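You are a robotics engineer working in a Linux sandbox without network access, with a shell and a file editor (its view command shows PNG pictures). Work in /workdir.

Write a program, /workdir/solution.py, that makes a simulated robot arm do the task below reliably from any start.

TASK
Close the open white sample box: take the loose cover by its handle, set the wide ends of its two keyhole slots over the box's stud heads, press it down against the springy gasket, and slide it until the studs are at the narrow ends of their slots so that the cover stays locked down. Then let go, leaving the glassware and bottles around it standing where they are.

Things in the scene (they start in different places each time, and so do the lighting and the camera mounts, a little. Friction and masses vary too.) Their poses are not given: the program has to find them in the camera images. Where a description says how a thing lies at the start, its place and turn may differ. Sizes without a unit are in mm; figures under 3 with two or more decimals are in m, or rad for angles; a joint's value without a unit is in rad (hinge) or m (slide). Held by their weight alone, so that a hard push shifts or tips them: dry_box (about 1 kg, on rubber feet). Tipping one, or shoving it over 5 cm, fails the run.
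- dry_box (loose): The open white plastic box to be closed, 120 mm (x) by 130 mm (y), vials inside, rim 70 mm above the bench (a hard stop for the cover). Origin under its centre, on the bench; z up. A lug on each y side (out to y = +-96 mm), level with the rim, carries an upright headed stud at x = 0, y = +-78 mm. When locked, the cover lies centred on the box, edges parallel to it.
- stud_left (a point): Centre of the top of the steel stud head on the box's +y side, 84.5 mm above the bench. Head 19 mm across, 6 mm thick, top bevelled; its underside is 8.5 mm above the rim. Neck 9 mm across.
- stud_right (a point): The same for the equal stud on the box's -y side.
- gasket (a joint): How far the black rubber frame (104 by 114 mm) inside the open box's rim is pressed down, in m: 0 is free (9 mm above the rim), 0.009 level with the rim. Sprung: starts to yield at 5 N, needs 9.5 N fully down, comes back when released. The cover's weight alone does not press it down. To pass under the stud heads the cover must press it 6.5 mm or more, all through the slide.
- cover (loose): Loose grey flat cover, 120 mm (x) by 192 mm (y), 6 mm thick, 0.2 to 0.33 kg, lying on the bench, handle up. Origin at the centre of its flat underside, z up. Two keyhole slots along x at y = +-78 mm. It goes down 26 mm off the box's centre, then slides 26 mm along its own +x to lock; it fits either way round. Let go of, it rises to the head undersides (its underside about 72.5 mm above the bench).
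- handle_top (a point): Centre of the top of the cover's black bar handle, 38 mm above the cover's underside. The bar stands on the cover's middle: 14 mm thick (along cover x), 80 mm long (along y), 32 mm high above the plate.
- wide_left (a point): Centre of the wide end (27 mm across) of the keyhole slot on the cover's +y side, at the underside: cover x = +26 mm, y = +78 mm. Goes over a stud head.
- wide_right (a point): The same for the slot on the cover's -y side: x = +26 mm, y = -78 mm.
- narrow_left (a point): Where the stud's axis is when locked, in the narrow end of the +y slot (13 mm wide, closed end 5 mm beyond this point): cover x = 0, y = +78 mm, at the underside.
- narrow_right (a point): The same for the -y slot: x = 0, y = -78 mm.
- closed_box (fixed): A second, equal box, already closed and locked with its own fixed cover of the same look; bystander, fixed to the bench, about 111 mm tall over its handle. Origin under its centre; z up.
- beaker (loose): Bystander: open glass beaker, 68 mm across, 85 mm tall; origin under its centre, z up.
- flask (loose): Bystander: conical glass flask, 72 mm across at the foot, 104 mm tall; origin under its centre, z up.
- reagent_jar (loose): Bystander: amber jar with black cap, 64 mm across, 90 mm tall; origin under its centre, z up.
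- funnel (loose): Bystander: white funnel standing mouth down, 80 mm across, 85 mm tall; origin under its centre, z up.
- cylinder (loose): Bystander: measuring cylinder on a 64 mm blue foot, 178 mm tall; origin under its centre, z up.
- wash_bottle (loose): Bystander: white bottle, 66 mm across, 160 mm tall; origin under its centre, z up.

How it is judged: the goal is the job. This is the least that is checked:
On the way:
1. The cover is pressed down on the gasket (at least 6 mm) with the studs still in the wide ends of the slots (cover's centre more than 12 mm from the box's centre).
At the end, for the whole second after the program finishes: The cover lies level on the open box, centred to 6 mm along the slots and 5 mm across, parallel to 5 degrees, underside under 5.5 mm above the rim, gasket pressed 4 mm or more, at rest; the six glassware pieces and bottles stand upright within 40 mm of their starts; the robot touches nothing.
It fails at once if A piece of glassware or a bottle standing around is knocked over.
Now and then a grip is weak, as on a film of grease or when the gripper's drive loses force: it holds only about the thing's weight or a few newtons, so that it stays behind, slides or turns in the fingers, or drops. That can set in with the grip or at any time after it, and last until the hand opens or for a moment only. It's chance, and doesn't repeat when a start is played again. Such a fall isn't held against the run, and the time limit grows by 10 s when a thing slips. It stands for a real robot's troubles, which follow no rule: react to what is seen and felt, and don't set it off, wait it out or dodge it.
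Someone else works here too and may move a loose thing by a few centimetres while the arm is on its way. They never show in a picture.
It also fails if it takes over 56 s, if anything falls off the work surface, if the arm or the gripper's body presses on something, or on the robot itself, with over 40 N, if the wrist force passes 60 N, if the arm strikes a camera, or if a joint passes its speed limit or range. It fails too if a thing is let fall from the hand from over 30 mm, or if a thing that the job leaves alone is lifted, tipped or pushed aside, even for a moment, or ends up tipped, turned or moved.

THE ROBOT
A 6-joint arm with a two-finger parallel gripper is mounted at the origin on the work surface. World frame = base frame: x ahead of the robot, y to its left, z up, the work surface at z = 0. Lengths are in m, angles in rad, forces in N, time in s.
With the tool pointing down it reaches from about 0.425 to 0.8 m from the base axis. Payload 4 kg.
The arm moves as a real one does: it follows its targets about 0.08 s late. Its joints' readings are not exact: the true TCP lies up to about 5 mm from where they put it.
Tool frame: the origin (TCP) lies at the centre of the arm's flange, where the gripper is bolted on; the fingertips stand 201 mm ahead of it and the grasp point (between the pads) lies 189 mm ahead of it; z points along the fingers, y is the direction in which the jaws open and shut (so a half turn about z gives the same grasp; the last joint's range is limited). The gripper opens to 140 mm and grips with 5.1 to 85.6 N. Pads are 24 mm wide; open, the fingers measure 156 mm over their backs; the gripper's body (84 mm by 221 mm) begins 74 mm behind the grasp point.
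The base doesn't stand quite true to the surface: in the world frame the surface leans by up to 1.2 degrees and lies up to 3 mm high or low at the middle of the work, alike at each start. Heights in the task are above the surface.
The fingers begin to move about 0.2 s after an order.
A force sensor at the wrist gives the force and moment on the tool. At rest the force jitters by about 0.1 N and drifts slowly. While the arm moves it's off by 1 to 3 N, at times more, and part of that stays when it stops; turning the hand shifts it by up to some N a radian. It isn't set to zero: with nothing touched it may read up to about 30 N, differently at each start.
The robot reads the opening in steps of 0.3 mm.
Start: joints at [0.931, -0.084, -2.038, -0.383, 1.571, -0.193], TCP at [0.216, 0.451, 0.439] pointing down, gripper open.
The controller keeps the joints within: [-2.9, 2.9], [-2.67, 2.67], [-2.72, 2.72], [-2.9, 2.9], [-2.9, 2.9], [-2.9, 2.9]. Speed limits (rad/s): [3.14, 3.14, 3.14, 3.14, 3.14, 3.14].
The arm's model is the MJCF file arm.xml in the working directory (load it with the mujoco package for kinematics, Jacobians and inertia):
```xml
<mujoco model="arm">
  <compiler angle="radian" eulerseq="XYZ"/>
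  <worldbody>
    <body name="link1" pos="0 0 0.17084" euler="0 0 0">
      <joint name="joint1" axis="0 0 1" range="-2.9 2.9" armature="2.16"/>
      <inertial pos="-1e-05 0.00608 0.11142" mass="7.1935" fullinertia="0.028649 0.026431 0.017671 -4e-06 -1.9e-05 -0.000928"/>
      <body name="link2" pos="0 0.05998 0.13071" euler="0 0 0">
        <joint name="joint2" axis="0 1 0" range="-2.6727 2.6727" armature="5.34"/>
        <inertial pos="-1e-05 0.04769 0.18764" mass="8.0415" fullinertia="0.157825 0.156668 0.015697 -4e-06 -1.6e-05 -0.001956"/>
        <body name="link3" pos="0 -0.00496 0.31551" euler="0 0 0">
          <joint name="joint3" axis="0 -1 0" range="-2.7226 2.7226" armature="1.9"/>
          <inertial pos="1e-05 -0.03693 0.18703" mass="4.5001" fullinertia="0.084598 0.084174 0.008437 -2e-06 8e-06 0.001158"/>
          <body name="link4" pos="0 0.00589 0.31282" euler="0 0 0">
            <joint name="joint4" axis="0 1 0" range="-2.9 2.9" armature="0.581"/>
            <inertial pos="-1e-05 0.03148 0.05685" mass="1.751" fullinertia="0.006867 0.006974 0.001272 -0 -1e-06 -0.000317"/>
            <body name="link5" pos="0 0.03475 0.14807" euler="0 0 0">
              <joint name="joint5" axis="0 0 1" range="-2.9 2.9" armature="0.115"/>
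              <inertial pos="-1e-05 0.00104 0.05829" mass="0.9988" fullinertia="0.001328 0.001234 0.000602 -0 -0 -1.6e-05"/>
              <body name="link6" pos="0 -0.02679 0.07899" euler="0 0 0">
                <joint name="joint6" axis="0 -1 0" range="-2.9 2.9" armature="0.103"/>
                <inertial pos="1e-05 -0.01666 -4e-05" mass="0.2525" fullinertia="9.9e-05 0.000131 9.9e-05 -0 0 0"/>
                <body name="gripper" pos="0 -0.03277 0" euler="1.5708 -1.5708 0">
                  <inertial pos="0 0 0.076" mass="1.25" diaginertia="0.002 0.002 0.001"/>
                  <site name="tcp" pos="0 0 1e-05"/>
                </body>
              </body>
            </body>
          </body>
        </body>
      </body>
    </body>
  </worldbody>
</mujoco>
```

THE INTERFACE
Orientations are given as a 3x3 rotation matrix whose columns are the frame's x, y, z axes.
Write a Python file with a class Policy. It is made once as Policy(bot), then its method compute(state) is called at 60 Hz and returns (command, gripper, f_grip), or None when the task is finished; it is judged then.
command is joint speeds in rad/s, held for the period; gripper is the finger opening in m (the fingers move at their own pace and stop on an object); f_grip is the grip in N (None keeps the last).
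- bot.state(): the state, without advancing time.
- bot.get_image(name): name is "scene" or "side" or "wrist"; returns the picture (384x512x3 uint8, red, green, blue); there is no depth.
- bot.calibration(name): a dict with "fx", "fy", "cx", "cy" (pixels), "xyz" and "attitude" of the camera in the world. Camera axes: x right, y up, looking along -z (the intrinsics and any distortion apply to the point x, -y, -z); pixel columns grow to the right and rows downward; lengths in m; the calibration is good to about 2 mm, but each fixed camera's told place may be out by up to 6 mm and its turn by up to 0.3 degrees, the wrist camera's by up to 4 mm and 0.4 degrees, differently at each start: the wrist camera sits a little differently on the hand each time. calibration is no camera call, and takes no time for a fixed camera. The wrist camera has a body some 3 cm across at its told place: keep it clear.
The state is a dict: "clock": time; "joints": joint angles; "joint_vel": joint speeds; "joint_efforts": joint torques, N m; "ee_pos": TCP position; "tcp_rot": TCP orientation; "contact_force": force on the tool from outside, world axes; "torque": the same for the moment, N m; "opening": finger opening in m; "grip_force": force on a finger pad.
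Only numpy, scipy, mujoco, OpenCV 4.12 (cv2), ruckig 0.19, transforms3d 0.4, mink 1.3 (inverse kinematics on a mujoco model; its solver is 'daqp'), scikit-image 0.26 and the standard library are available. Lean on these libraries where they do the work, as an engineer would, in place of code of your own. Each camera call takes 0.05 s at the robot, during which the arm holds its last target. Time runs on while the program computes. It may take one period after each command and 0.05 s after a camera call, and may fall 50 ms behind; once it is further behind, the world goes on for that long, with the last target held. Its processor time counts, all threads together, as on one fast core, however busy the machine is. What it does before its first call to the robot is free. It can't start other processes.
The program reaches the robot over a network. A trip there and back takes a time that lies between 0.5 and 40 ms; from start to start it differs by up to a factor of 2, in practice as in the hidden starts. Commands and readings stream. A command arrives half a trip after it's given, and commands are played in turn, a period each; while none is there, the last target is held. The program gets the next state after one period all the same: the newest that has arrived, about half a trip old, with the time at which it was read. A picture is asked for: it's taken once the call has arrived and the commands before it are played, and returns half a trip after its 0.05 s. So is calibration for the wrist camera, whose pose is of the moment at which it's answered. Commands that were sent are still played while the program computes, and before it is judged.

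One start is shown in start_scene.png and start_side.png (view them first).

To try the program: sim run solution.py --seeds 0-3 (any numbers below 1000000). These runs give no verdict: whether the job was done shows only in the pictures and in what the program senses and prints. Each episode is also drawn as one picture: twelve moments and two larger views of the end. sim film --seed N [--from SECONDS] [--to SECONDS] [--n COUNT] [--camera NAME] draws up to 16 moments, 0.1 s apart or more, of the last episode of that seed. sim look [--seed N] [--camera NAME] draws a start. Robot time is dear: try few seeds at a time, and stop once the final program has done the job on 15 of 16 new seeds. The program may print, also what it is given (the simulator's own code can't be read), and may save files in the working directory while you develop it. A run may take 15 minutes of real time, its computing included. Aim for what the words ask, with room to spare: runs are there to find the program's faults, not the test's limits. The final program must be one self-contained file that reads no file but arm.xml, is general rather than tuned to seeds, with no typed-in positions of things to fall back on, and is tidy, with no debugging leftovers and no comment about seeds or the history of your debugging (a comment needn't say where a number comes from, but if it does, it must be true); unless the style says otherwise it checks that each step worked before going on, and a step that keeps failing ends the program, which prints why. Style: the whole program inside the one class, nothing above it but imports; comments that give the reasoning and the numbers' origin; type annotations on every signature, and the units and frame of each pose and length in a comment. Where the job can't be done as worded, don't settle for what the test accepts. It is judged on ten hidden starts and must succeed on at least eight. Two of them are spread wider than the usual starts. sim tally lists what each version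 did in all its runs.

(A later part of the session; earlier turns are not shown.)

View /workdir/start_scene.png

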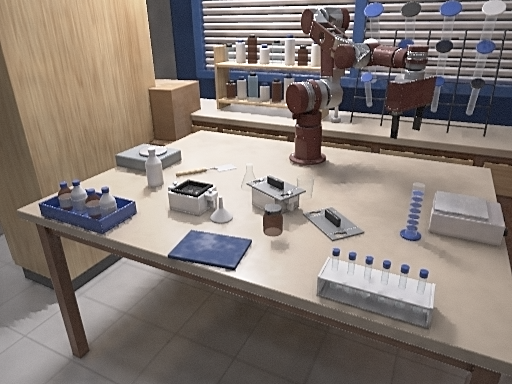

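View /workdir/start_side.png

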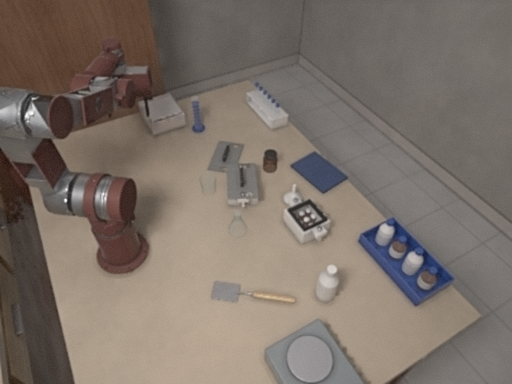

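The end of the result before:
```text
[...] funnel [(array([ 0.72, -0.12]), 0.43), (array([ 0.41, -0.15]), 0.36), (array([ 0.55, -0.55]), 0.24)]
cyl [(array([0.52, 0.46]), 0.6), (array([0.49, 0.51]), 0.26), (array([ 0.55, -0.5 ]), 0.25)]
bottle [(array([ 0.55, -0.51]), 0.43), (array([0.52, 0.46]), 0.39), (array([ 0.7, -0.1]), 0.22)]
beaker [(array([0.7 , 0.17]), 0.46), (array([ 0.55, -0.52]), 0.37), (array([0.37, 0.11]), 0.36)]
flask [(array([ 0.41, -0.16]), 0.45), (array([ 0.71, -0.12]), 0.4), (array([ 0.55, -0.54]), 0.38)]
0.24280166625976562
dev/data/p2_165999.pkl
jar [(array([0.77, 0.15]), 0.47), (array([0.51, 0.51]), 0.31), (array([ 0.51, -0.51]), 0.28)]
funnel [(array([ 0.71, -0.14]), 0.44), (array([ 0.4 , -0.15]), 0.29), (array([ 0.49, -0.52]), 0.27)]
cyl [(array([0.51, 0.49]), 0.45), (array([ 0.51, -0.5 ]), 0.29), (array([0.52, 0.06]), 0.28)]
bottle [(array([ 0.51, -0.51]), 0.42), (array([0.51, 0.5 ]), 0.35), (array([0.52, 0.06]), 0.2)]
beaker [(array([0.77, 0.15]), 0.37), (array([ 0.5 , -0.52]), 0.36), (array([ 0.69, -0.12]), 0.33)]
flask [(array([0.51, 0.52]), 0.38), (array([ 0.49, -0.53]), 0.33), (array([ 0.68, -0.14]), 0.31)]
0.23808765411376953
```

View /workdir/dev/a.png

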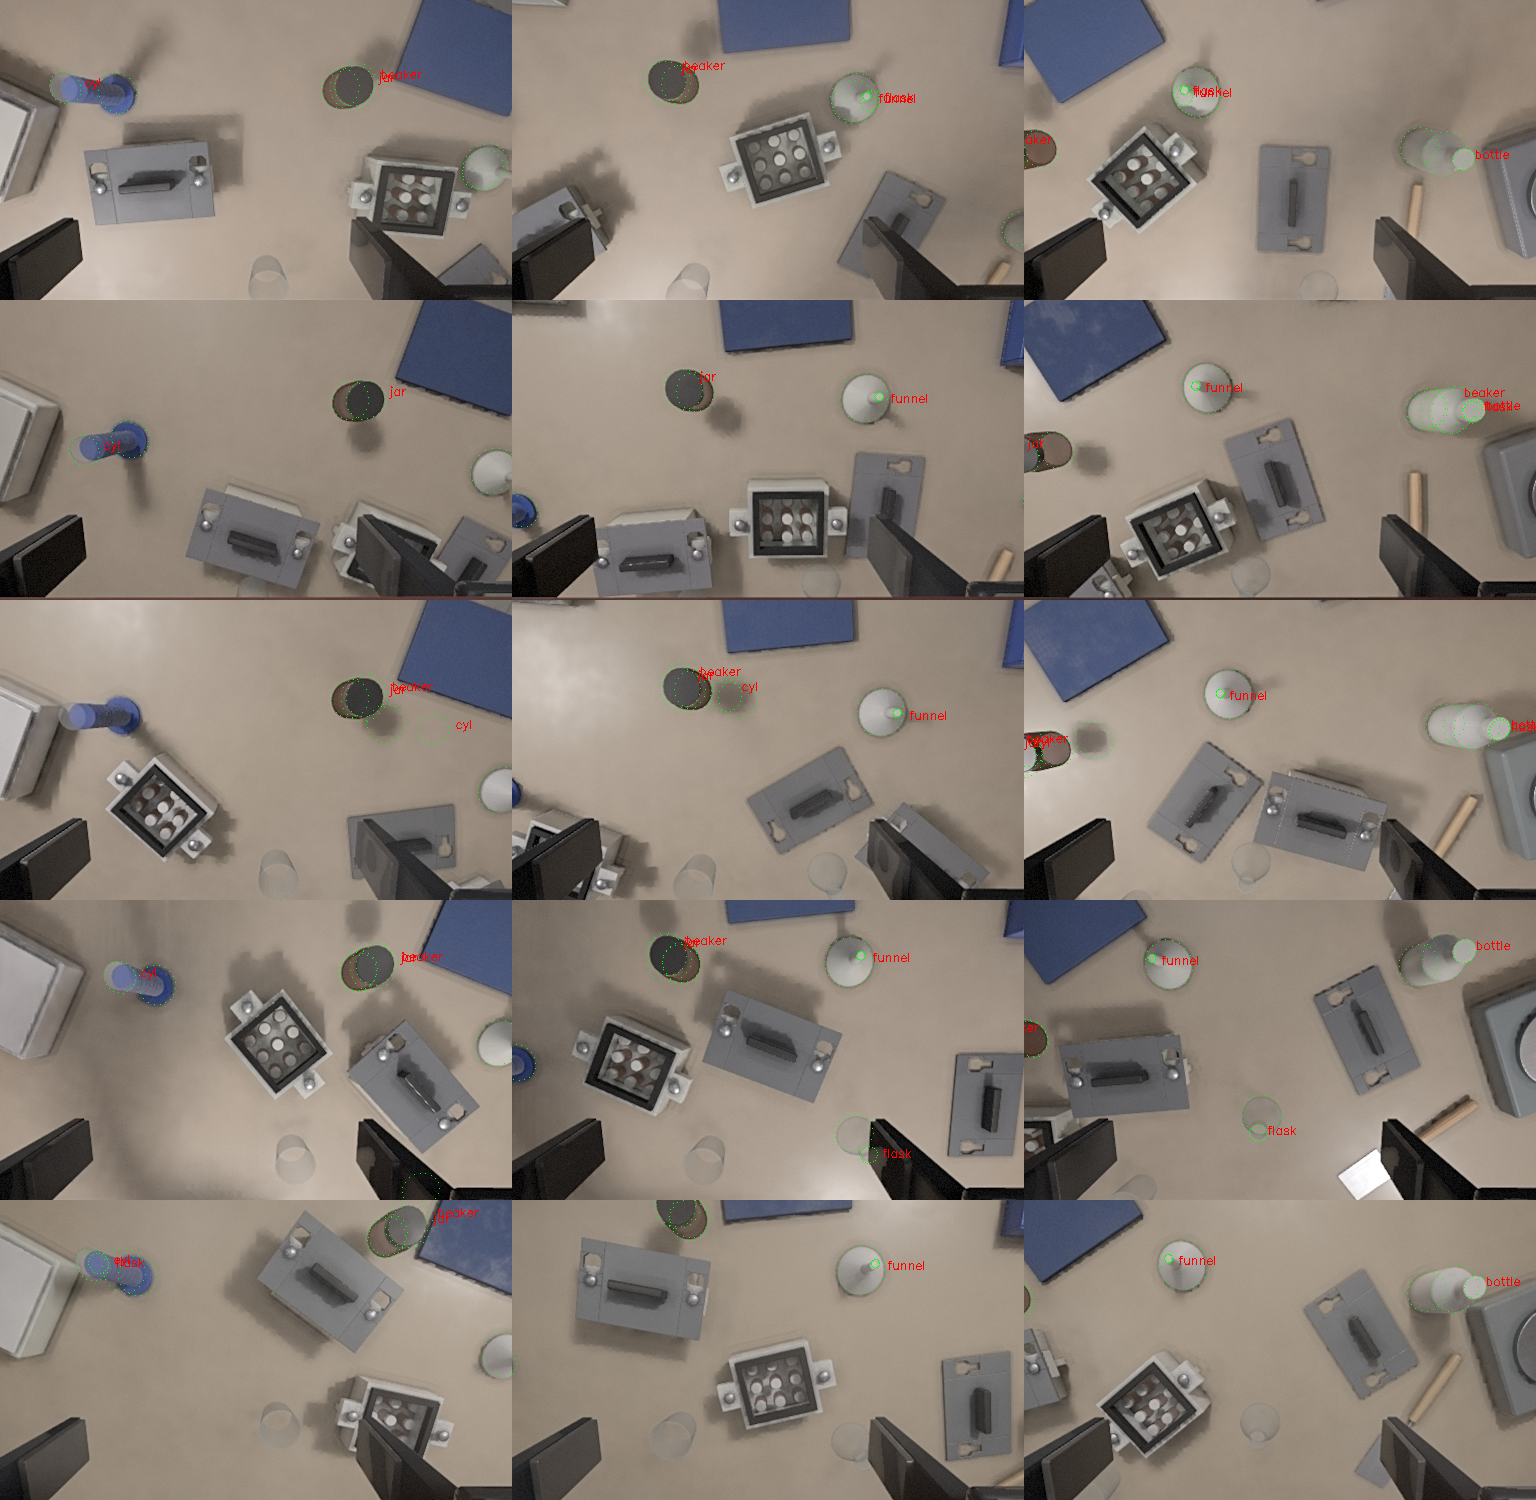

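```bash
cd /workdir; cat > dev/top.txt <<'E'
from __future__ import annotations

from collections.abc import Generator
from itertools import product
from typing import Any, NamedTuple

import cv2
import mujoco
import numpy as np
import ruckig
from numpy.typing import ArrayLike
from scipy import fft
from scipy.spatial.transform import Rotation


class Policy:
    """Closes the sample box: survey, grasp the cover, seat it over the studs, press, slide, verify.

    Poses are 4x4 matrices with lengths in m, in the world frame unless a comment says otherwise.
    The box and cover frames are the task's; the tool frame has its origin at the flange.
    The steps are generators that yield one command per control period.

    The arm and the wrist camera are each off by some mm, more than the keyholes allow. So the held
    cover and the box are measured in the same picture, where those errors cancel, and the last
    millimetres of pressing and sliding are found by force.
    """

    Steps = Generator[tuple[np.ndarray, float, float], None, Any]

    DT = 1 / 60           # s, control period
    TIP = 0.201           # m, fingertips along tool z
    TIP_GAP = 0.014       # m, fingertips above the cover's underside: 8 mm over the plate, for 5 mm of error
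    RIM = 0.070           # m, box z of the rim
    LOCKED = 0.0725       # m, box z of the locked cover's underside
    STUD_TOP = 0.0845     # m, box z of the stud tops
    STROKE = 0.026        # m, along cover x, from the wide ends to the narrow ends
    SAFE_TCP = 0.405      # m, world z of the flange at which the fingertips clear the 178 mm cylinder
    GRIP = 60.0           # N, some 20 times the cover's weight
    PRESS = 13.0          # N, the gasket's 9.5 N and enough more to feel the rim
    MARGIN = 0.012        # m, clearance sought from bystanders: their measured places are good to about 5 mm

    # Bystanders as rings (height above the bench, radius), mm, the most distinct first. Widest
    # diameters and heights are the task's; necks, caps and shoulders were measured in pictures.
    GLASSWARE = {"reagent_jar": ((0, 32), (90, 28)), "cylinder": ((4, 32), (178, 19)),
                 "wash_bottle": ((0, 33), (105, 33), (160, 14)), "funnel": ((0, 40), (85, 6)),
                 "beaker": ((0, 32), (85, 34)), "flask": ((0, 36), (104, 14))}

    class Setback(Exception):
        """A step did not work; the job lets go, looks again and retries."""

    class Failure(Exception):
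        """The job cannot go on."""

    class View(NamedTuple):
        image: np.ndarray       # colour, relative to the median brightness
        free: np.ndarray        # 1 where the picture is not masked out
        projection: np.ndarray  # 3x4, world (m) to pixels
        eye: np.ndarray         # m, camera centre, world
        tool: np.ndarray        # tool pose at the time, world

    class Fit(NamedTuple):
        pose: np.ndarray  # world
        score: float      # share of the visible model edges found within a pixel
        count: int        # number of visible model edges

    class Grasp(NamedTuple):
        turn: float   # rad, tool x about cover z, from cover x
        width: float  # m, the handle between the pads
        peek: float   # m, box x of the held cover's centre at which the camera sees the box past it
        cost: float   # order of preference

    # Gripping the bar by its ends keeps the gripper's long body over the cover, clear of bottles,
    # and with turn 0 the camera sees both keyholes. The others serve where that one can't be reached.
    GRASPS = (Grasp(0.0, 0.080, -0.06, 0.0), Grasp(np.pi / 2, 0.014, -0.09, 2.0),
              Grasp(-np.pi / 2, 0.014, 0.09, 2.5), Grasp(np.pi, 0.080, 0.06, 3.0))

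    def __init__(self, bot: Any) -> None:
        cv2.setNumThreads(1)
        self.model = mujoco.MjModel.from_xml_path("arm.xml")
        self.data = mujoco.MjData(self.model)
        self._build_models()
        self.bot = bot
        self.state = bot.state()
        self.wanted = np.array(self.state["joints"], float)  # rad, joints that reach the set point
        self.sent = self.wanted.copy()                       # rad, sum of the commands so far
        self.trim = np.zeros(6)                              # rad, added to make the readings match
        self.planner = ruckig.Ruckig(6, self.DT)
        self.motion = ruckig.InputParameter(6)               # holds the set point, as _coords gives it
        self.motion.synchronization = ruckig.Synchronization.Phase
        self.motion.current_position = self._coords(self._tool(self.state))
        self.opening = 0.14                                  # m, commanded
        self.held: Policy.Grasp | None = None
        self.in_hand = np.eye(4)                             # cover pose, tool frame
        self.box = self.cover = np.eye(4)                    # world; set by the survey
        self.bystanders = np.zeros((0, 3))                   # m, world, points on their surfaces
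        self._tare()
        self.job = self._run()

    def compute(self, state: dict) -> tuple[np.ndarray, float, float] | None:
        self.state = state
        try:
            return next(self.job, None)
        except self.Failure as why:
            print(f"Giving up: {why}")
            return None

E
cat > dev/rest.txt <<'E'
    def _best_view_fit(self, views: list[View], edges: np.ndarray, guess: np.ndarray) -> tuple[float, Fit, View]:
        """Fit a thing that stands on the bench in the one view that shows it best.

        The merit counts edges found, so that a sliver of something else can't win by its score.
        """
        slack = (0.02, 0.02, 0.01, 0.015, 0.015, 0.1)  # m, rad: the bench may lean and lie off z = 0
        near = sorted(views, key=lambda view: np.linalg.norm(view.tool[:2, 3] - guess[:2, 3]))[:2]
        fits = [(self._fit([view], edges, guess, slack), view) for view in near]
        return max(((fit.score * fit.count / len(edges), fit, view) for fit, view in fits), key=lambda item: item[0])

    def _find_upright(self, views: list[View], name: str, edges: np.ndarray, face: float, height: float) -> np.ndarray:
        """World pose of a box or cover anywhere in reach; its origin is `height` (m) above the bench."""
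        guesses = self._search(views, edges, face, [self._pose((0.58, 0, height))], (0.72, 1.44), 0.003,
                               np.radians(np.arange(0, 180, 5)), 4)
        merit, fit, view = max((self._best_view_fit(views, edges, guess) for guess in guesses), key=lambda item: item[0])
        if merit < 0.4:
            raise self.Failure(f"the {name} was not found in the survey")
        if edges is self.cover_edges:
            fit = self._fit_cover([view], [fit.pose], (0.01, 0.01, 0.005, 0.01, 0.01, 0.05))
        return fit.pose

    def _find_glassware(self, views: list[View], bench: float) -> np.ndarray:
        """Surface points (m, world) of the six round bystanders, on a bench at world z = `bench` (m).

        Each is where its rings, at their own heights, all show as circles. It is then masked out,
        which leaves the faint glass to be found last with little to compete.
        """
        cell, shape, middle = 0.0025, (540, 270), np.array([0.58, 0.0])  # m, cells, m in the world: all of the reach
        clouds = []
        for name, rings in self.GLASSWARE.items():
            score = np.ones(shape)
            for z, radius in rings:
                field = self._edge_field(views, self._pose((*middle, bench + z / 1e3)), shape, cell, 0.012)
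                circle = self._templates(self._edges(self._ring(radius, count=48), z, 0), np.zeros(1), shape, cell)[0]
                score *= np.maximum(cv2.GaussianBlur(fft.ifft2(circle * fft.fft2(field)).real, (0, 0), 1), 0)
            rows, cols = np.unravel_index(np.argsort(-score, axis=None)[:300], shape)
            spots = np.c_[middle + cell * np.c_[cols - shape[1] // 2, rows - shape[0] // 2], np.full(len(rows), bench)]
            if name == "cylinder":  # round shadows can pass for its foot, but they aren't blue
                spots = spots[np.argsort(~self._blue(views, spots), kind="stable")]
            heights, radii = np.array(rings).T
            levels = np.linspace(heights[0], heights[-1], 12)
            cloud = spots[0] + np.vstack([np.c_[self._ring(np.interp(z, heights, radii), count=12), np.full(12, z)]
                                          for z in levels]) / 1e3
            for view in views:
                self._hide(view, cloud, 4)
            clouds.append(cloud)
        return np.vstack(clouds)

    def _blue(self, views: list[View], points: np.ndarray) -> np.ndarray:
        """Whether each world point (m) looks blue in some view."""
        colours = [cv2.remap(view.image, self._project(view, points)[None].astype(np.float32), None,
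                             cv2.INTER_NEAREST)[0] for view in views]
        return np.any([colour[:, 2] > 1.15 * colour[:, 0] for colour in colours], axis=0)

    def _find_near(self, view: View, edges: np.ndarray, face: float, last: np.ndarray, turn: float) -> list[np.ndarray]:
        """World poses to try for a thing that may have been slid along the bench and turned by up to `turn` (rad)."""
        return [last] + self._search([view], edges, face, [last], (0.38, 0.38), 0.002, np.arange(-turn, turn, 0.06), 3)

    def _find_fallen(self, views: list[View], around: np.ndarray) -> Fit:
        """The cover within 0.2 m of a world point (m): on the bench, on a box, or leaning on something."""
        bench = self.box[2, 3]  # m, world z
        planes = [((0, 0, 0), z) for z in (0.0, 0.04, 0.082, 0.115)]
        planes += [((lean * np.cos(a), lean * np.sin(a), 0), z) for lean in (0.3, 0.6)
                   for a in np.arange(8) * np.pi / 4 for z in (-0.02, 0.03, 0.08, 0.13)]
        best = self.Fit(self.cover, 0.0, 0)
        for group in (planes[:4], planes[4:]):  # lying flat is likelier, and quicker to try
            origins = [self._pose((*around[:2], bench + z), rotvec) for rotvec, z in group]
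            for view in views:
                for guess in self._search([view], self.cover_edges, 0.006, origins, (0.5, 0.5), 0.004,
                                          np.radians(np.arange(0, 180, 7.5)), 6):
                    slack = (0.03, 0.03, 0.05, 0.3, 0.3, 0.2)
                    fit = self._fit([view], self.cover_edges, guess, slack, (8, 6, 5, 4, 3, 2))
                    fit = self._fit_cover([view], [fit.pose], slack)
                    if fit.score * fit.count > best.score * best.count:
                        best = fit
            if best.score > 0.7:
                break
        return best

    def _stud_offset(self, view: View) -> float | None:
        """Cover x (m) at which the stud heads show in the slots, or None if they don't."""
        guesses = (self.cover @ self._pose((x, 0, -self.LOCKED)) for x in np.arange(0, 0.031, 0.003))
        best = max((self._fit([view], self.stud_edges, guess, (0.003, 0.002, 0.001, 1e-3, 1e-3, 0.02), (3, 2))
                    for guess in guesses), key=lambda fit: fit.score)
        return float(self._between(self.cover, best.pose)[0]) if best.score > 0.6 else None

    # ------------------------------------------------------------------ planning

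    def _block(self, pose: np.ndarray, hx: float, hy: float, low: float, high: float) -> np.ndarray:
        """World points (m) on the upright sides of a block: half sizes and heights in mm, in the pose's frame."""
        outline = self._edges(self._rect(hx, hy), 0, 0, step=12)[:, :2]
        levels = np.linspace(low, high, 2 + int((high - low) / 25)) / 1e3
        return self._apply(pose, np.vstack([np.c_[outline, np.full(len(outline), z)] for z in levels]))

    def _box_points(self, box: np.ndarray) -> np.ndarray:
        """World points (m) on the body and lugs of a box at a world pose."""
        return np.vstack([self._block(box, 60, 65, 0, 79), self._block(box, 21, 96, 50, 80)])

    def _cover_points(self, cover: np.ndarray) -> np.ndarray:
        """World points (m) on the plate and handle of a cover at a world pose."""
        return np.vstack([self._block(cover, 60, 96, 0, 6), self._block(cover, 7, 40, 6, 38)])

    def _grip_pose(self, grasp: Grasp) -> np.ndarray:
        """Tool pose in the cover's frame."""
        return self._pose((0, 0, self.TIP_GAP + self.TIP), (0, 0, grasp.turn)) @ self._pose(rotvec=(np.pi, 0, 0))

    def _clearance(self, cover: np.ndarray, grasp: Grasp, points: np.ndarray, loaded: bool) -> float:
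        """Least distance (m) from world points to the hand on a cover at a world pose, and if loaded, to that cover."""
        tool = cover @ self._grip_pose(grasp)
        # Blocks as world pose, centre and half sizes (m, in that pose's frame): body, then fingers.
        blocks = [(tool, (0, 0, 0.05), (0.042, 0.1105, 0.065)),
                  (tool, (0, 0, 0.158), (0.014, grasp.width / 2 + 0.024, 0.043))]
        if loaded:
            blocks.append((cover, (0, 0, 0.003), (0.06, 0.096, 0.003)))
        return min(float((np.abs(self._apply(np.linalg.inv(pose), points) - centre) - half).max(axis=1).min())
                   for pose, centre, half in blocks)

    def _reachable(self, tool: np.ndarray) -> bool:
        """Whether a world tool pose can be held with a little joint range to spare."""
        coords = self._coords(tool)
        base = self._base_angle(tool[:3, 3])
        joints, miss = self._solve(tool, np.array([base, 0.3, -1.9, -0.6, np.pi / 2, base - coords[3]]), 25)
        return miss < 1e-4 and bool(np.all(np.abs(joints) < self.model.jnt_range[:, 1] - 0.07))

    def _plan(self, seated: bool = False) -> Grasp:
        """Choose the grasp, and the way round that the cover goes on (by turning the box's frame).

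        Clearance comes first, then the preferred grasp, then the least turning with the cover in hand.
        """
        options = []
        around = self.bystanders if seated else np.vstack([self.bystanders, self._box_points(self.box)])
        for grasp, way in product(self.GRASPS, (0.0,) if seated else (0.0, np.pi)):
            box = self.box @ self._pose(rotvec=(0, 0, way))
            stops = [box @ self._pose((x, 0, self.RIM)) for x in (-self.STROKE, 0)]
            tools = [cover @ self._grip_pose(grasp) for cover in (self.cover, *stops)]
            peek = box @ self._pose((grasp.peek, 0, 0.13)) @ self._grip_pose(grasp)
            if not all(map(self._reachable, tools if seated else [*tools, peek])):
                continue
            room = min(self._clearance(self.cover, grasp, around, False),
                       *(self._clearance(stop, grasp, self.bystanders, True) for stop in stops))
            turning = abs(self._coords(tools[0])[3] - self._coords(tools[1])[3])
            options.append((grasp.cost + 0.3 * turning + 600 * max(0.0, self.MARGIN - room), room, grasp, box))
        if not options:
            raise self.Failure("no grasp of the handle is within reach")
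        _, room, grasp, self.box = min(options, key=lambda option: option[0])
        if room < -0.005:
            raise self.Failure("every grasp of the handle would hit something")
        return grasp

    def _carry_height(self, grasp: Grasp) -> float:
        """Lowest box z (m) of the cover's underside that clears everything: a slip then does least harm."""
        grip = self._grip_pose(grasp)
        for height in (0.105, 0.13, 0.155, 0.18):
            start, *rest = self._carry_poses(grasp, height)
            stops = [self._coords(cover @ grip) for cover in (start, *rest, self.box @ self._pose((-self.STROKE, 0, height)))]
            path = np.vstack([np.linspace(a, b, count) for a, b, count in zip(stops, stops[1:], (25, 4))])
            if all(self._clearance(self._tool_at(c) @ np.linalg.inv(grip), grasp, self.bystanders, True) > self.MARGIN
                   for c in path):
                return height
        return 0.2  # above the tallest thing

    def _carry_poses(self, grasp: Grasp, height: float) -> tuple[np.ndarray, np.ndarray]:
        """World poses of the cover at the two ends of its way, at a height (m) above the bench."""
        spot = self._between(self.box, self.cover)
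        yaw = np.arctan2(self.cover[:3, 0] @ self.box[:3, 1], self.cover[:3, 0] @ self.box[:3, 0])
        return (self.box @ self._pose((*spot[:2], max(height, spot[2] + 0.03)), (0, 0, yaw)),
                self.box @ self._pose((grasp.peek, 0, height)))

    # -------------------------------------------------------------------- motion

    def _tool(self, state: dict) -> np.ndarray:
        """The tool's world pose as the joints read it."""
        pose = self._pose(state["ee_pos"])
        pose[:3, :3] = state["tcp_rot"]
        return pose

    @staticmethod
    def _base_angle(point: np.ndarray) -> float:
        """Joint 1 (rad) with the flange at a world point (m); the links' side offsets in arm.xml sum to 95.7 mm."""
        return float(np.arctan2(point[1], point[0]) - np.arcsin(0.0957 / max(np.hypot(*point[:2]), 0.2)))

    def _coords(self, tool: np.ndarray) -> np.ndarray:
        """A world tool pose as x, y, z (m), yaw, and lean about world x and y (rad).

        Yaw is unwrapped around joint 1, so that a straight line between two of these never takes
        joint 6 through the gap in its range.
        """
        axis = np.cross((0, 0, -1), tool[:3, 2])
        lean = axis / np.sinc(np.arccos(np.clip(-tool[2, 2], -1, 1)) / np.pi)
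        ahead = self._pose(rotvec=-lean)[:3, :3] @ tool[:3, 0]
        base = self._base_angle(tool[:3, 3])
        yaw = base + (np.arctan2(ahead[1], ahead[0]) - base + np.pi) % (2 * np.pi) - np.pi
        return np.r_[tool[:3, 3], yaw, lean[:2]]

    def _tool_at(self, coords: ArrayLike) -> np.ndarray:
        """The inverse of _coords."""
        x, y, z, yaw, lean_x, lean_y = coords
        return self._pose((x, y, z), (lean_x, lean_y, 0)) @ self._pose(rotvec=(0, 0, yaw)) @ np.diag([1.0, -1, -1, 1])

    def _solve(self, tool: np.ndarray, joints: np.ndarray, rounds: int) -> tuple[np.ndarray, float]:
        """Joints (rad) for a world tool pose by Newton steps on MuJoCo's Jacobian, and the last miss (m, rad)."""
        jacobian, error = np.zeros((6, 6)), np.zeros(6)
        for _ in range(rounds):
            self.data.qpos[:] = joints
            mujoco.mj_kinematics(self.model, self.data)
            mujoco.mj_comPos(self.model, self.data)
            mujoco.mj_jacSite(self.model, self.data, jacobian[:3], jacobian[3:], 0)
            turn = Rotation.from_matrix(tool[:3, :3] @ self.data.site_xmat[0].reshape(3, 3).T).as_rotvec()
            error = np.r_[tool[:3, 3] - self.data.site_xpos[0], turn]
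            step = np.linalg.solve(jacobian.T @ jacobian + 1e-5 * np.eye(6), jacobian.T @ error)
            joints = joints + np.clip(step, -0.3, 0.3)
        return joints, float(np.linalg.norm(error))

    def _set_point(self) -> np.ndarray:
        """The commanded world pose of the tool."""
        return self._tool_at(self.motion.current_position)

    def _tare(self) -> None:
        """Zero the wrist sensor. Its offset turns with the hand, so it is kept in the tool frame (N, N m)."""
        self.zero = np.array([self.state["contact_force"], self.state["torque"]]) @ self.state["tcp_rot"]

    def _wrench(self) -> np.ndarray:
        """Rows: force (N) and moment (N m) on the tool since the last tare, world axes."""
        return np.array([self.state["contact_force"], self.state["torque"]]) - self.zero @ self.state["tcp_rot"].T

    def _tick(self) -> Steps:
        """One period towards the set point, within the joints' ranges and 90 % of their speed limit."""
        self.wanted, _ = self._solve(self._set_point(), self.wanted, 2)
        limit = self.model.jnt_range[:, 1] - 0.025
        speed = np.clip((np.clip(self.wanted + self.trim, -limit, limit) - self.sent) / self.DT, -2.8, 2.8)
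        self.sent = self.sent + speed * self.DT
        yield speed, self.opening, self.GRIP
        if self.held and abs(self.state["opening"] - self.held.width) > 0.006:
            raise self.Setback("the handle slipped out of the fingers")

    def _move(self, goal: np.ndarray, speed: float = 0.45, blend: float = 0.0, guard: float = 18.0) -> Steps:
        """Move the tool straight to a world pose at up to `speed` (m/s), unless a force passes `guard` (N).

        With `blend` (s), it returns that much early and the next move rounds the corner.
        """
        motion, output = self.motion, ruckig.OutputParameter(6)
        motion.target_position = self._coords(goal)
        motion.max_velocity = [speed] * 3 + [1.9, 0.8, 0.8]
        motion.max_acceleration = [1.5] * 3 + [6.0, 3.0, 3.0]
        motion.max_jerk = [12.0] * 3 + [45.0, 25.0, 25.0]
        self.planner.reset()
        while True:
            self.planner.update(motion, output)
            output.pass_to_input(motion)
            yield from self._tick()
            if np.linalg.norm(self._wrench()[0]) > guard:
                self._place(self._tool(self.state))  # back to where the arm is, which is behind its target
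                raise self.Setback("the hand met something on its way")
            if output.time >= output.trajectory.duration - blend:
                return

    def _place(self, tool: np.ndarray) -> None:
        """Put the set point at a world pose, at rest: for the small steps of force-guided moves."""
        self.motion.current_position = self._coords(tool)
        self.motion.current_velocity = self.motion.current_acceleration = [0.0] * 6

    def _wait(self, seconds: float) -> Steps:
        for _ in range(round(seconds / self.DT)):
            yield from self._tick()

    def _settle(self, exact: bool = False) -> Steps:
        """Come to rest, and if `exact`, trim away what sag and joint friction leave (about 1 mm)."""
        yield from self._wait(0.15)
        for _ in range(45):
            error = self.wanted - self.state["joints"]
            if np.abs(self.state["joint_vel"]).max() < 0.012 and not (exact and np.abs(error).max() > 6e-4):
                break
            if exact:
                self.trim += 4.0 * self.DT * error  # 4/s is well damped with the arm's 0.1 s lag
            yield from self._tick()
        self._tare()

    def _travel(self, goal: np.ndarray) -> Steps:
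        """Take the empty hand to a world pose, over the top of everything unless it's close by."""
        start = self._set_point()
        step = self._between(start, goal)
        if np.linalg.norm(goal[:2, 3] - start[:2, 3]) > 0.07 or np.linalg.norm(step[3:]) > 0.3:
            for pose in (start, goal):
                if pose[2, 3] < self.SAFE_TCP - 0.01:
                    yield from self._move(self._pose((0, 0, self.SAFE_TCP - pose[2, 3])) @ pose, blend=0.15)
        yield from self._move(goal)

    def _look(self, exact: bool = False) -> Steps:
        """Come to rest and return the wrist camera's view."""
        yield from self._settle(exact)
        image, calibration = self.bot.get_image("wrist"), self.bot.calibration("wrist")
        self.state = self.bot.state()
        view = self._make_view(image, calibration, self.state)
        yield from self._tick()
        return view

    # ------------------------------------------------------------------- the job

    def _run(self) -> Steps:
        """Try until the cover is seen to be locked. After any setback the cover is found afresh."""
        seated = False
        try:
            yield from self._survey()
        except self.Setback as why:
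            raise self.Failure(f"during the survey, {why}") from why
        for _ in range(5):
            try:
                grasp = self._plan(seated)
                if not seated:
                    yield from self._inspect_box(grasp)
                grasp = yield from self._pick(grasp, seated)
                if not seated:
                    yield from self._carry(grasp)
                yield from self._press(seated)
                yield from self._slide()
            except self.Setback as why:
                print(f"{self.state['clock']:.1f} s: {why}")
            try:
                yield from self._let_go()
                offset = yield from self._take_stock()
            except self.Setback as why:
                raise self.Failure(f"while backing off, {why}") from why
            seated = offset is not None
            if seated and offset < 0.004:
                print(f"{self.state['clock']:.1f} s: locked, studs {offset * 1e3:.1f} mm from the narrow ends")
                return
        raise self.Failure("the cover is still not locked after five tries")

    def _survey(self) -> Steps:
        """Find everything from four high views that together cover the arm's reach."""
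        views = []
        for bearing in (0.6, 0.2, -0.2, -0.6):  # rad about the base; each view spans about 0.95 m by 0.55 m
            yield from self._move(self._tool_at((0.57 * np.cos(bearing), 0.57 * np.sin(bearing), 0.71, bearing, 0, 0)))
            views.append((yield from self._look(exact=not views)))
        self._read_survey(views)

    def _read_survey(self, views: list[View]) -> None:
        """Each thing found is masked out, so that it can't be taken for the next."""
        self.box = self._find_upright(views, "open box", self.box_edges, 0.079, 0.0)
        closed = self._find_upright(views, "closed box", self.cover_edges, 0.006, self.LOCKED)
        self.closed_points = np.vstack([self._cover_points(closed), self._box_points(closed @ self._pose((0, 0, -self.LOCKED)))])
        self.closed = closed
        for view in views:
            self._hide(view, self._cover_points(closed), 3)
        self.cover = self._find_upright(views, "cover", self.cover_edges, 0.006, 0.0)
        for view, points in product(views, (self.closed_points, self._box_points(self.box), self._cover_points(self.cover))):
            self._hide(view, points, 3)
        self.bystanders = np.vstack([self.closed_points, self._find_glassware(views, self.box[2, 3])])

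    def _viewpoint(self, target: np.ndarray, turn: float, distance: float) -> np.ndarray:
        """World tool pose `distance` (m) above a world pose, turned (rad) about its z, with it in mid picture.

        The camera then stands inside the thing's outline, and no side wall blurs the edges.
        """
        return target @ self._pose((0, 0, distance), (0, 0, turn)) @ self._pose((-0.045, 0.017, 0), (np.pi, 0, 0))

    def _inspect_box(self, grasp: Grasp) -> Steps:
        """Measure the box's height and lean from close by, with the hand turned as it will be for placing."""
        self.opening = 0.14
        for _ in range(3):
            yield from self._travel(self._viewpoint(self.box, grasp.turn, 0.39))
            view = yield from self._look()
            slack = (0.02, 0.02, 0.02, 0.03, 0.03, 0.1)
            fit = max((self._fit([view], self.box_edges, guess, slack, (8, 6, 4, 3, 2, 2))
                       for guess in self._find_near(view, self.box_edges, 0.079, self.box, 0.6)),
                      key=lambda fit: fit.score * fit.count)
            if fit.score < 0.45:
                raise self.Failure("the open box is no longer to be seen")
            shift, self.box = self._between(self.box, fit.pose), fit.pose
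            if np.linalg.norm(shift[:2]) < 0.015:
                return

    def _pick(self, grasp: Grasp, seated: bool) -> Steps:
        """Hover over the handle until the picture agrees, then grip it. Returns the grasp used."""
        slack = (0.02, 0.02, 0.015, 0.03, 0.03, 0.1)
        for _ in range(4):
            self.opening = grasp.width + 0.03
            yield from self._travel(self.cover @ self._pose((0, 0, 0.05)) @ self._grip_pose(grasp))
            view = yield from self._look(exact=True)
            fit = self._fit_cover([view], self._find_near(view, self.cover_edges, 0.006, self.cover, 0.6), slack)
            if fit.score < 0.5:
                raise self.Setback("the cover is not where it was")
            shift, self.cover = self._between(self.cover, fit.pose), fit.pose
            if np.linalg.norm(shift[:2]) < 0.01 and abs(shift[5]) < 0.08:
                break
            grasp = self._plan(seated)
        else:
            raise self.Setback("the cover does not stay put")
        yield from self._move(self.cover @ self._pose((0, 0, 0.03)) @ self._grip_pose(grasp), 0.1, blend=0.1)
        yield from self._move(self.cover @ self._grip_pose(grasp), 0.06, guard=8.0)
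        self.opening = 0.0
        for _ in range(90):
            yield from self._tick()
            if self.state["grip_force"] > 0.8 * self.GRIP:
                break
        if abs(self.state["opening"] - grasp.width) > 0.004:
            raise self.Setback("the fingers did not close on the handle")
        self.held = grasp
        self.in_hand = np.linalg.inv(self._tool(self.state)) @ self.cover
        return grasp

    def _see_held(self, view: View) -> float:
        """Update the cover's pose in the hand; returns how far (m) its corners have shifted there."""
        guess = view.tool @ self.in_hand
        fit = self._fit([view], self.cover_edges, guess, (0.005, 0.005, 0.005, 0.01, 0.02, 0.03), (8, 5, 3, 2, 2))
        if fit.score < 0.6:  # it may hang lower, and swung about the jaws' axis through the pads
            pads = view.tool @ self._pose((0, 0, self.TIP - 0.008))
            guesses = [pads @ self._pose((0, 0, drop), (0, swing, 0)) @ np.linalg.inv(pads) @ guess
                       for drop in (0, 0.008, 0.016) for swing in (-0.25, -0.12, 0, 0.12, 0.25)]
            fit = max((self._fit([view], self.cover_edges, g, (0.02, 0.02, 0.02, 0.1, 0.1, 0.1), (10, 7, 5, 3, 2, 2))
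                       for g in guesses), key=lambda fit: fit.score * fit.count)
        if fit.score < 0.5:
            raise self.Setback("the cover has turned in the fingers")
        self.in_hand = np.linalg.inv(view.tool) @ fit.pose
        return float(np.linalg.norm(self._cover_points(fit.pose) - self._cover_points(guess), axis=1).max())

    def _see_box(self, view: View) -> Fit:
        """The box from what shows of it past the held cover. It can only have slid, so its lean is kept."""
        self._hide(view, self._cover_points(view.tool @ self.in_hand), 5)
        return max((self._fit([view], self.box_edges, guess, (0.02, 0.02, 0.001, 0.001, 0.001, 0.1))
                    for guess in self._find_near(view, self.box_edges, 0.079, self.box, 0.42)),
                   key=lambda fit: fit.score ** 2 * fit.count)

    def _hold_at(self, x: float, z: float) -> np.ndarray:
        """World tool pose that puts the held cover square over the box, at box x and z (m)."""
        return self.box @ self._pose((x, 0, z)) @ np.linalg.inv(self.in_hand)

    def _carry(self, grasp: Grasp) -> Steps:
        """Lift the cover, check that it came along, and bring its wide ends just over the studs."""
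        height = self._carry_height(grasp)
        yield from self._move(self._pose((0, 0, 0.012)) @ self._set_point(), 0.1, guard=30.0)
        if self._see_held((yield from self._look())) > 0.008:
            raise self.Setback("the cover did not rise with the hand")
        start, _ = self._carry_poses(grasp, height)
        yield from self._move(start @ np.linalg.inv(self.in_hand), 0.3, blend=0.1)
        for _ in range(4):
            yield from self._move(self._hold_at(grasp.peek, height), 0.3)
            view = yield from self._look()
            self._see_held(view)
            fit = self._see_box(view)
            if fit.score < 0.55:
                raise self.Setback("the box does not show past the cover")
            shift, self.box = self._between(self.box, fit.pose), fit.pose
            if np.linalg.norm(shift[:2]) > 0.012:
                continue  # it has been moved, so this was a poor view of it
            yield from self._move(self._hold_at(-self.STROKE, height), 0.2, blend=0.15)
            yield from self._move(self._hold_at(-self.STROKE, self.STUD_TOP + 0.008), 0.15)
            view = yield from self._look(exact=True)
            slip = self._see_held(view)
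            fit = self._see_box(view)
            # With the camera behind the cover too little of the box shows here to check.
            agrees = grasp.peek > 0 or (fit.score > 0.5 and np.linalg.norm(self._between(self.box, fit.pose)[:2]) < 0.003)
            if agrees and slip < 0.006:
                return
            yield from self._move(self._hold_at(-self.STROKE, height), 0.2, blend=0.1)
        raise self.Setback("cover and box would not line up")

    def _held_place(self) -> np.ndarray:
        """The held cover's position (m) in the box's frame, by the joint readings."""
        return self._between(self.box, self._tool(self.state) @ self.in_hand)[:3]

    def _nudge(self, velocity: ArrayLike) -> Steps:
        """One period of moving the set point at a velocity (m/s) along the box's axes."""
        self._place(self._pose(self.box[:3, :3] @ velocity * self.DT) @ self._set_point())
        yield from self._tick()

    def _force(self) -> np.ndarray:
        """Force on the tool (N) along the box's axes."""
        return self._wrench()[0] @ self.box[:3, :3]

    def _press(self, seated: bool) -> Steps:
        """Lower the cover over the studs and through the gasket's travel until it rests on the rim."""
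        if not seated:
            yield from self._move(self._hold_at(-self.STROKE, self.STUD_TOP + 0.003), 0.05)
        yield from self._settle(exact=not seated)
        for _ in range(300):
            height, force = self._held_place()[2], self._force()
            if force[2] > self.PRESS:
                break
            yield from self._nudge((0, 0, -0.012 if height > self.RIM + 0.004 else -0.005))
        else:
            raise self.Setback("the rim was not felt")
        if self._held_place()[2] > self.RIM + 0.006:
            raise self.Setback("the cover stands on the studs")

    def _slide(self) -> Steps:
        """Slide the pressed cover along its x until the studs stop it at the narrow ends."""
        for _ in range(300):
            place, force = self._held_place(), self._force()
            if place[0] > 0.001:
                return
            if force[0] < -20:
                raise self.Setback("the cover jammed while sliding")
            sink = np.clip(0.0005 * (force[2] - self.PRESS), -0.004, 0.004)
            yield from self._nudge((0.015 if place[0] < -0.004 else 0.005, 0, sink))
        raise self.Setback("the slide did not end")

    def _let_go(self) -> Steps:
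        """Open the hand and lift it clear."""
        held, self.held = self.held, None
        if held and abs(self.state["opening"] - held.width) < 0.006:
            self.cover = self._tool(self.state) @ self.in_hand
            if self._force()[2] < 3:
                yield from self._set_down()
        elif held:
            self.cover = self._tool(self.state) @ self.in_hand
        yield from self._move(self._pose(np.array(self.motion.current_velocity[:3]) * 0.15) @ self._set_point(), guard=45.0)
        width = self.state["opening"]
        self.opening = min(width + 0.025, 0.14)
        for _ in range(60):
            yield from self._tick()
            if self.state["opening"] > self.opening - 0.01:
                break
        yield from self._move(self._set_point() @ self._pose((0, 0, -0.05)), 0.2, blend=0.1, guard=45.0)
        self.opening = 0.14

    def _set_down(self) -> Steps:
        """Lower the cover until something bears it, so that it is never let fall."""
        yield from self._settle()
        for _ in range(360):
            if self._force()[2] > 4 or self._held_place()[2] < -0.004:
                break
            yield from self._nudge((0, 0, -0.03))
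        self.cover = self._tool(self.state) @ self.in_hand

    def _take_stock(self) -> Steps:
        """Find the cover again. Returns the studs' cover x (m) if they are in its slots, else None."""
        yaw = self._coords(self._set_point())[3]
        above = self._pose((*self.cover[:2, 3], min(self.cover[2, 3], self.box[2, 3] + self.STUD_TOP)))
        yield from self._travel(self._viewpoint(above, yaw, 0.33))
        view = yield from self._look()
        fit = self._fit_cover([view], [self.cover], (0.02, 0.02, 0.01, 0.03, 0.03, 0.1))
        if fit.score < 0.65:
            above[2, 3] = 0.0
            yield from self._move(self._viewpoint(above, yaw, 0.6))
            view = yield from self._look()
            self._hide(view, self._cover_points(self.closed), 0)
            fit = self._find_fallen([view], above[:3, 3])
        if fit.score < 0.5:
            raise self.Failure("the cover can't be found again")
        self.cover = fit.pose
        if np.linalg.norm(self._between(self.box, self.cover)[:3] - (-self.STROKE / 2, 0, self.LOCKED)) > 0.03:
            return None
        offset = self._stud_offset(view)
        if offset is not None:
            self.box = self.box @ self._pose((*(self._between(self.box, self.cover @ self._pose((offset, 0, 0)))[:2]), 0))
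        return offset
E
cat dev/top.txt dev/vision.txt dev/rest.txt > solution.py
cat > dev/wrap.txt <<'E'

import pickle, time as _time
_Base=Policy
class Policy(_Base):
    def __init__(s,bot):
        np.set_printoptions(precision=1,suppress=True,linewidth=170)
        s.shots=[];s.log=[];s.phase='init';s.ev=[]
        super().__init__(bot); s.tag=int(bot.calibration('scene')['xyz'][0]*1e5)
    def d(s,T): return f"{T[:3,3]*1e3} yaw {np.degrees(np.arctan2(T[1,0],T[0,0])):.1f} n {np.degrees(T[:2,2]).round(2).tolist()}"
    def say(s,*a): print(f"[{s.state['clock']:.1f}]",*a)
    def _make_view(s,im,c,st):
        s.shots.append((s.phase,im,c,st,s.box.copy(),s.cover.copy(),s.in_hand.copy())); return super()._make_view(im,c,st)
    def _plan(s,*a,**k):
        g=super()._plan(*a,**k); s.say('plan',round(g.turn,2),'box',s.d(s.box),'cover',s.d(s.cover)); return g
    def _carry_height(s,g):
        h=super()._carry_height(g); s.say('height',h,'cover',s.d(s.cover),'box',s.d(s.box)); return h
    def _see_held(s,v):
        r=super()._see_held(v); b=s._between(np.linalg.inv(s._grip_pose(s.held)),s.in_hand); s.say('held',b[:3]*1e3,np.degrees(b[3:]),'slip %.1f sc %.2f'%(r*1e3,s._rate([v],s.cover_edges,v.tool@s.in_hand).score)); return r
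    def _see_box(s,v):
        f=super()._see_box(v); b=s._between(s.box,f.pose); s.say('seebox',b[:3]*1e3,np.degrees(b[3:]),'%.2f'%f.score,f.count); return f
    def _stud_offset(s,v):
        r=super()._stud_offset(v); b=s._between(s.box,s.cover); s.say('stud',r,'cover in box',b[:3]*1e3,np.degrees(b[3:])); return r
    def _find_fallen(s,*a):
        f=super()._find_fallen(*a); s.say('fallen',s.d(f.pose),'%.2f'%f.score,f.count); return f
    def compute(s,st):
        try: r=super().compute(st)
        except Exception:
            import traceback; traceback.print_exc(); print(traceback.format_exc()); r=None
        g=s.job; names=[]
        while g is not None and hasattr(g,'gi_code'): names.append(g.gi_code.co_name); g=g.gi_yieldfrom
        s.phase=names[1] if len(names)>1 else 'end'
        s.log.append((s.phase,st,s._held_place(),s._wrench()@s.box[:3,:3],s._between(s.box,s._set_point()@s.in_hand),s._between(s.box,s._tool(st)@s.in_hand)))
        if r is None or (st['clock']>52 and len(s.log)%60==0):
            pickle.dump(dict(shots=s.shots,log=s.log,by=s.bystanders),open(f'dev/data/r_{s.tag}.pkl','wb')); s.say('tag',s.tag)
        return r
E
cat > dev/go.sh <<'E'
cd /workdir; cat solution.py dev/wrap.txt $2 > dev/run.py; sim run dev/run.py --seeds $1
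E
sh dev/go.sh 14
```

```text
seed 14: ran (34.9 s, 1.24 s of it while the program computed)
  peaks (forces smoothed over 0.04 s; joint_speed as a share of its limit): {'wrist_N': 17.14, 'joint_speed': 0.84}
  printed:
    [5.4] plan 0.0 box [513.3  -6.2   1. ] yaw 16.3 n [0.21, 0.93] cover [ 479.3 -372.1    7.8] yaw 101.0 n [0.39, 1.24]
    [12.0] height 0.13 cover [ 480.1 -378.6    4.4] yaw 99.8 n [2.11, 2.38] box [509.4  -7.   -5. ] yaw 16.2 n [1.61, -0.0]
    [12.6] held [-3.6 -0.5 -6.4] [0.  0.7 0.4] slip 8.6 sc 0.71
    12.6 s: the cover did not rise with the hand
    [14.6] plan 0.0 box [509.4  -7.   -5. ] yaw 16.2 n [1.61, -0.0] cover [ 478.5 -382.5    0. ] yaw 99.8 n [-0.1, 0.54]
    [20.8] height 0.13 cover [ 479.4 -383.6   -0.3] yaw 99.4 n [0.16, 3.8] box [509.3  -7.2  -4.7] yaw 16.2 n [1.71, 0.12]
    [21.3] held [ 0.3  0.3 -1.7] [ 1.3 -0.9  0. ] slip 5.3 sc 0.63
    [23.8] held [ 0.3  0.2 -1.6] [ 1.  -2.8  0.2] slip 2.7 sc 0.67
    [23.8] seebox [ 0.2 -0.4  0.3] [-0. -0. -0.] 0.88 207
    [25.0] held [ 0.4  0.2 -1.5] [ 1.1 -2.8 -0.1] slip 0.6 sc 0.69
    [25.0] seebox [ 1.  -0.1  0.4] [-0.   0.   0.1] 0.61 145
    [33.5] stud 0.0015678583073110985 cover in box [-3.   2.3 71.7] [-0.8  1.7  0.4]
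    33.5 s: locked, studs 1.6 mm from the narrow ends
    [33.5] tag 165999
seed 14 drawn, picture: /workdir/pics/film_8_14.png
1 run
```

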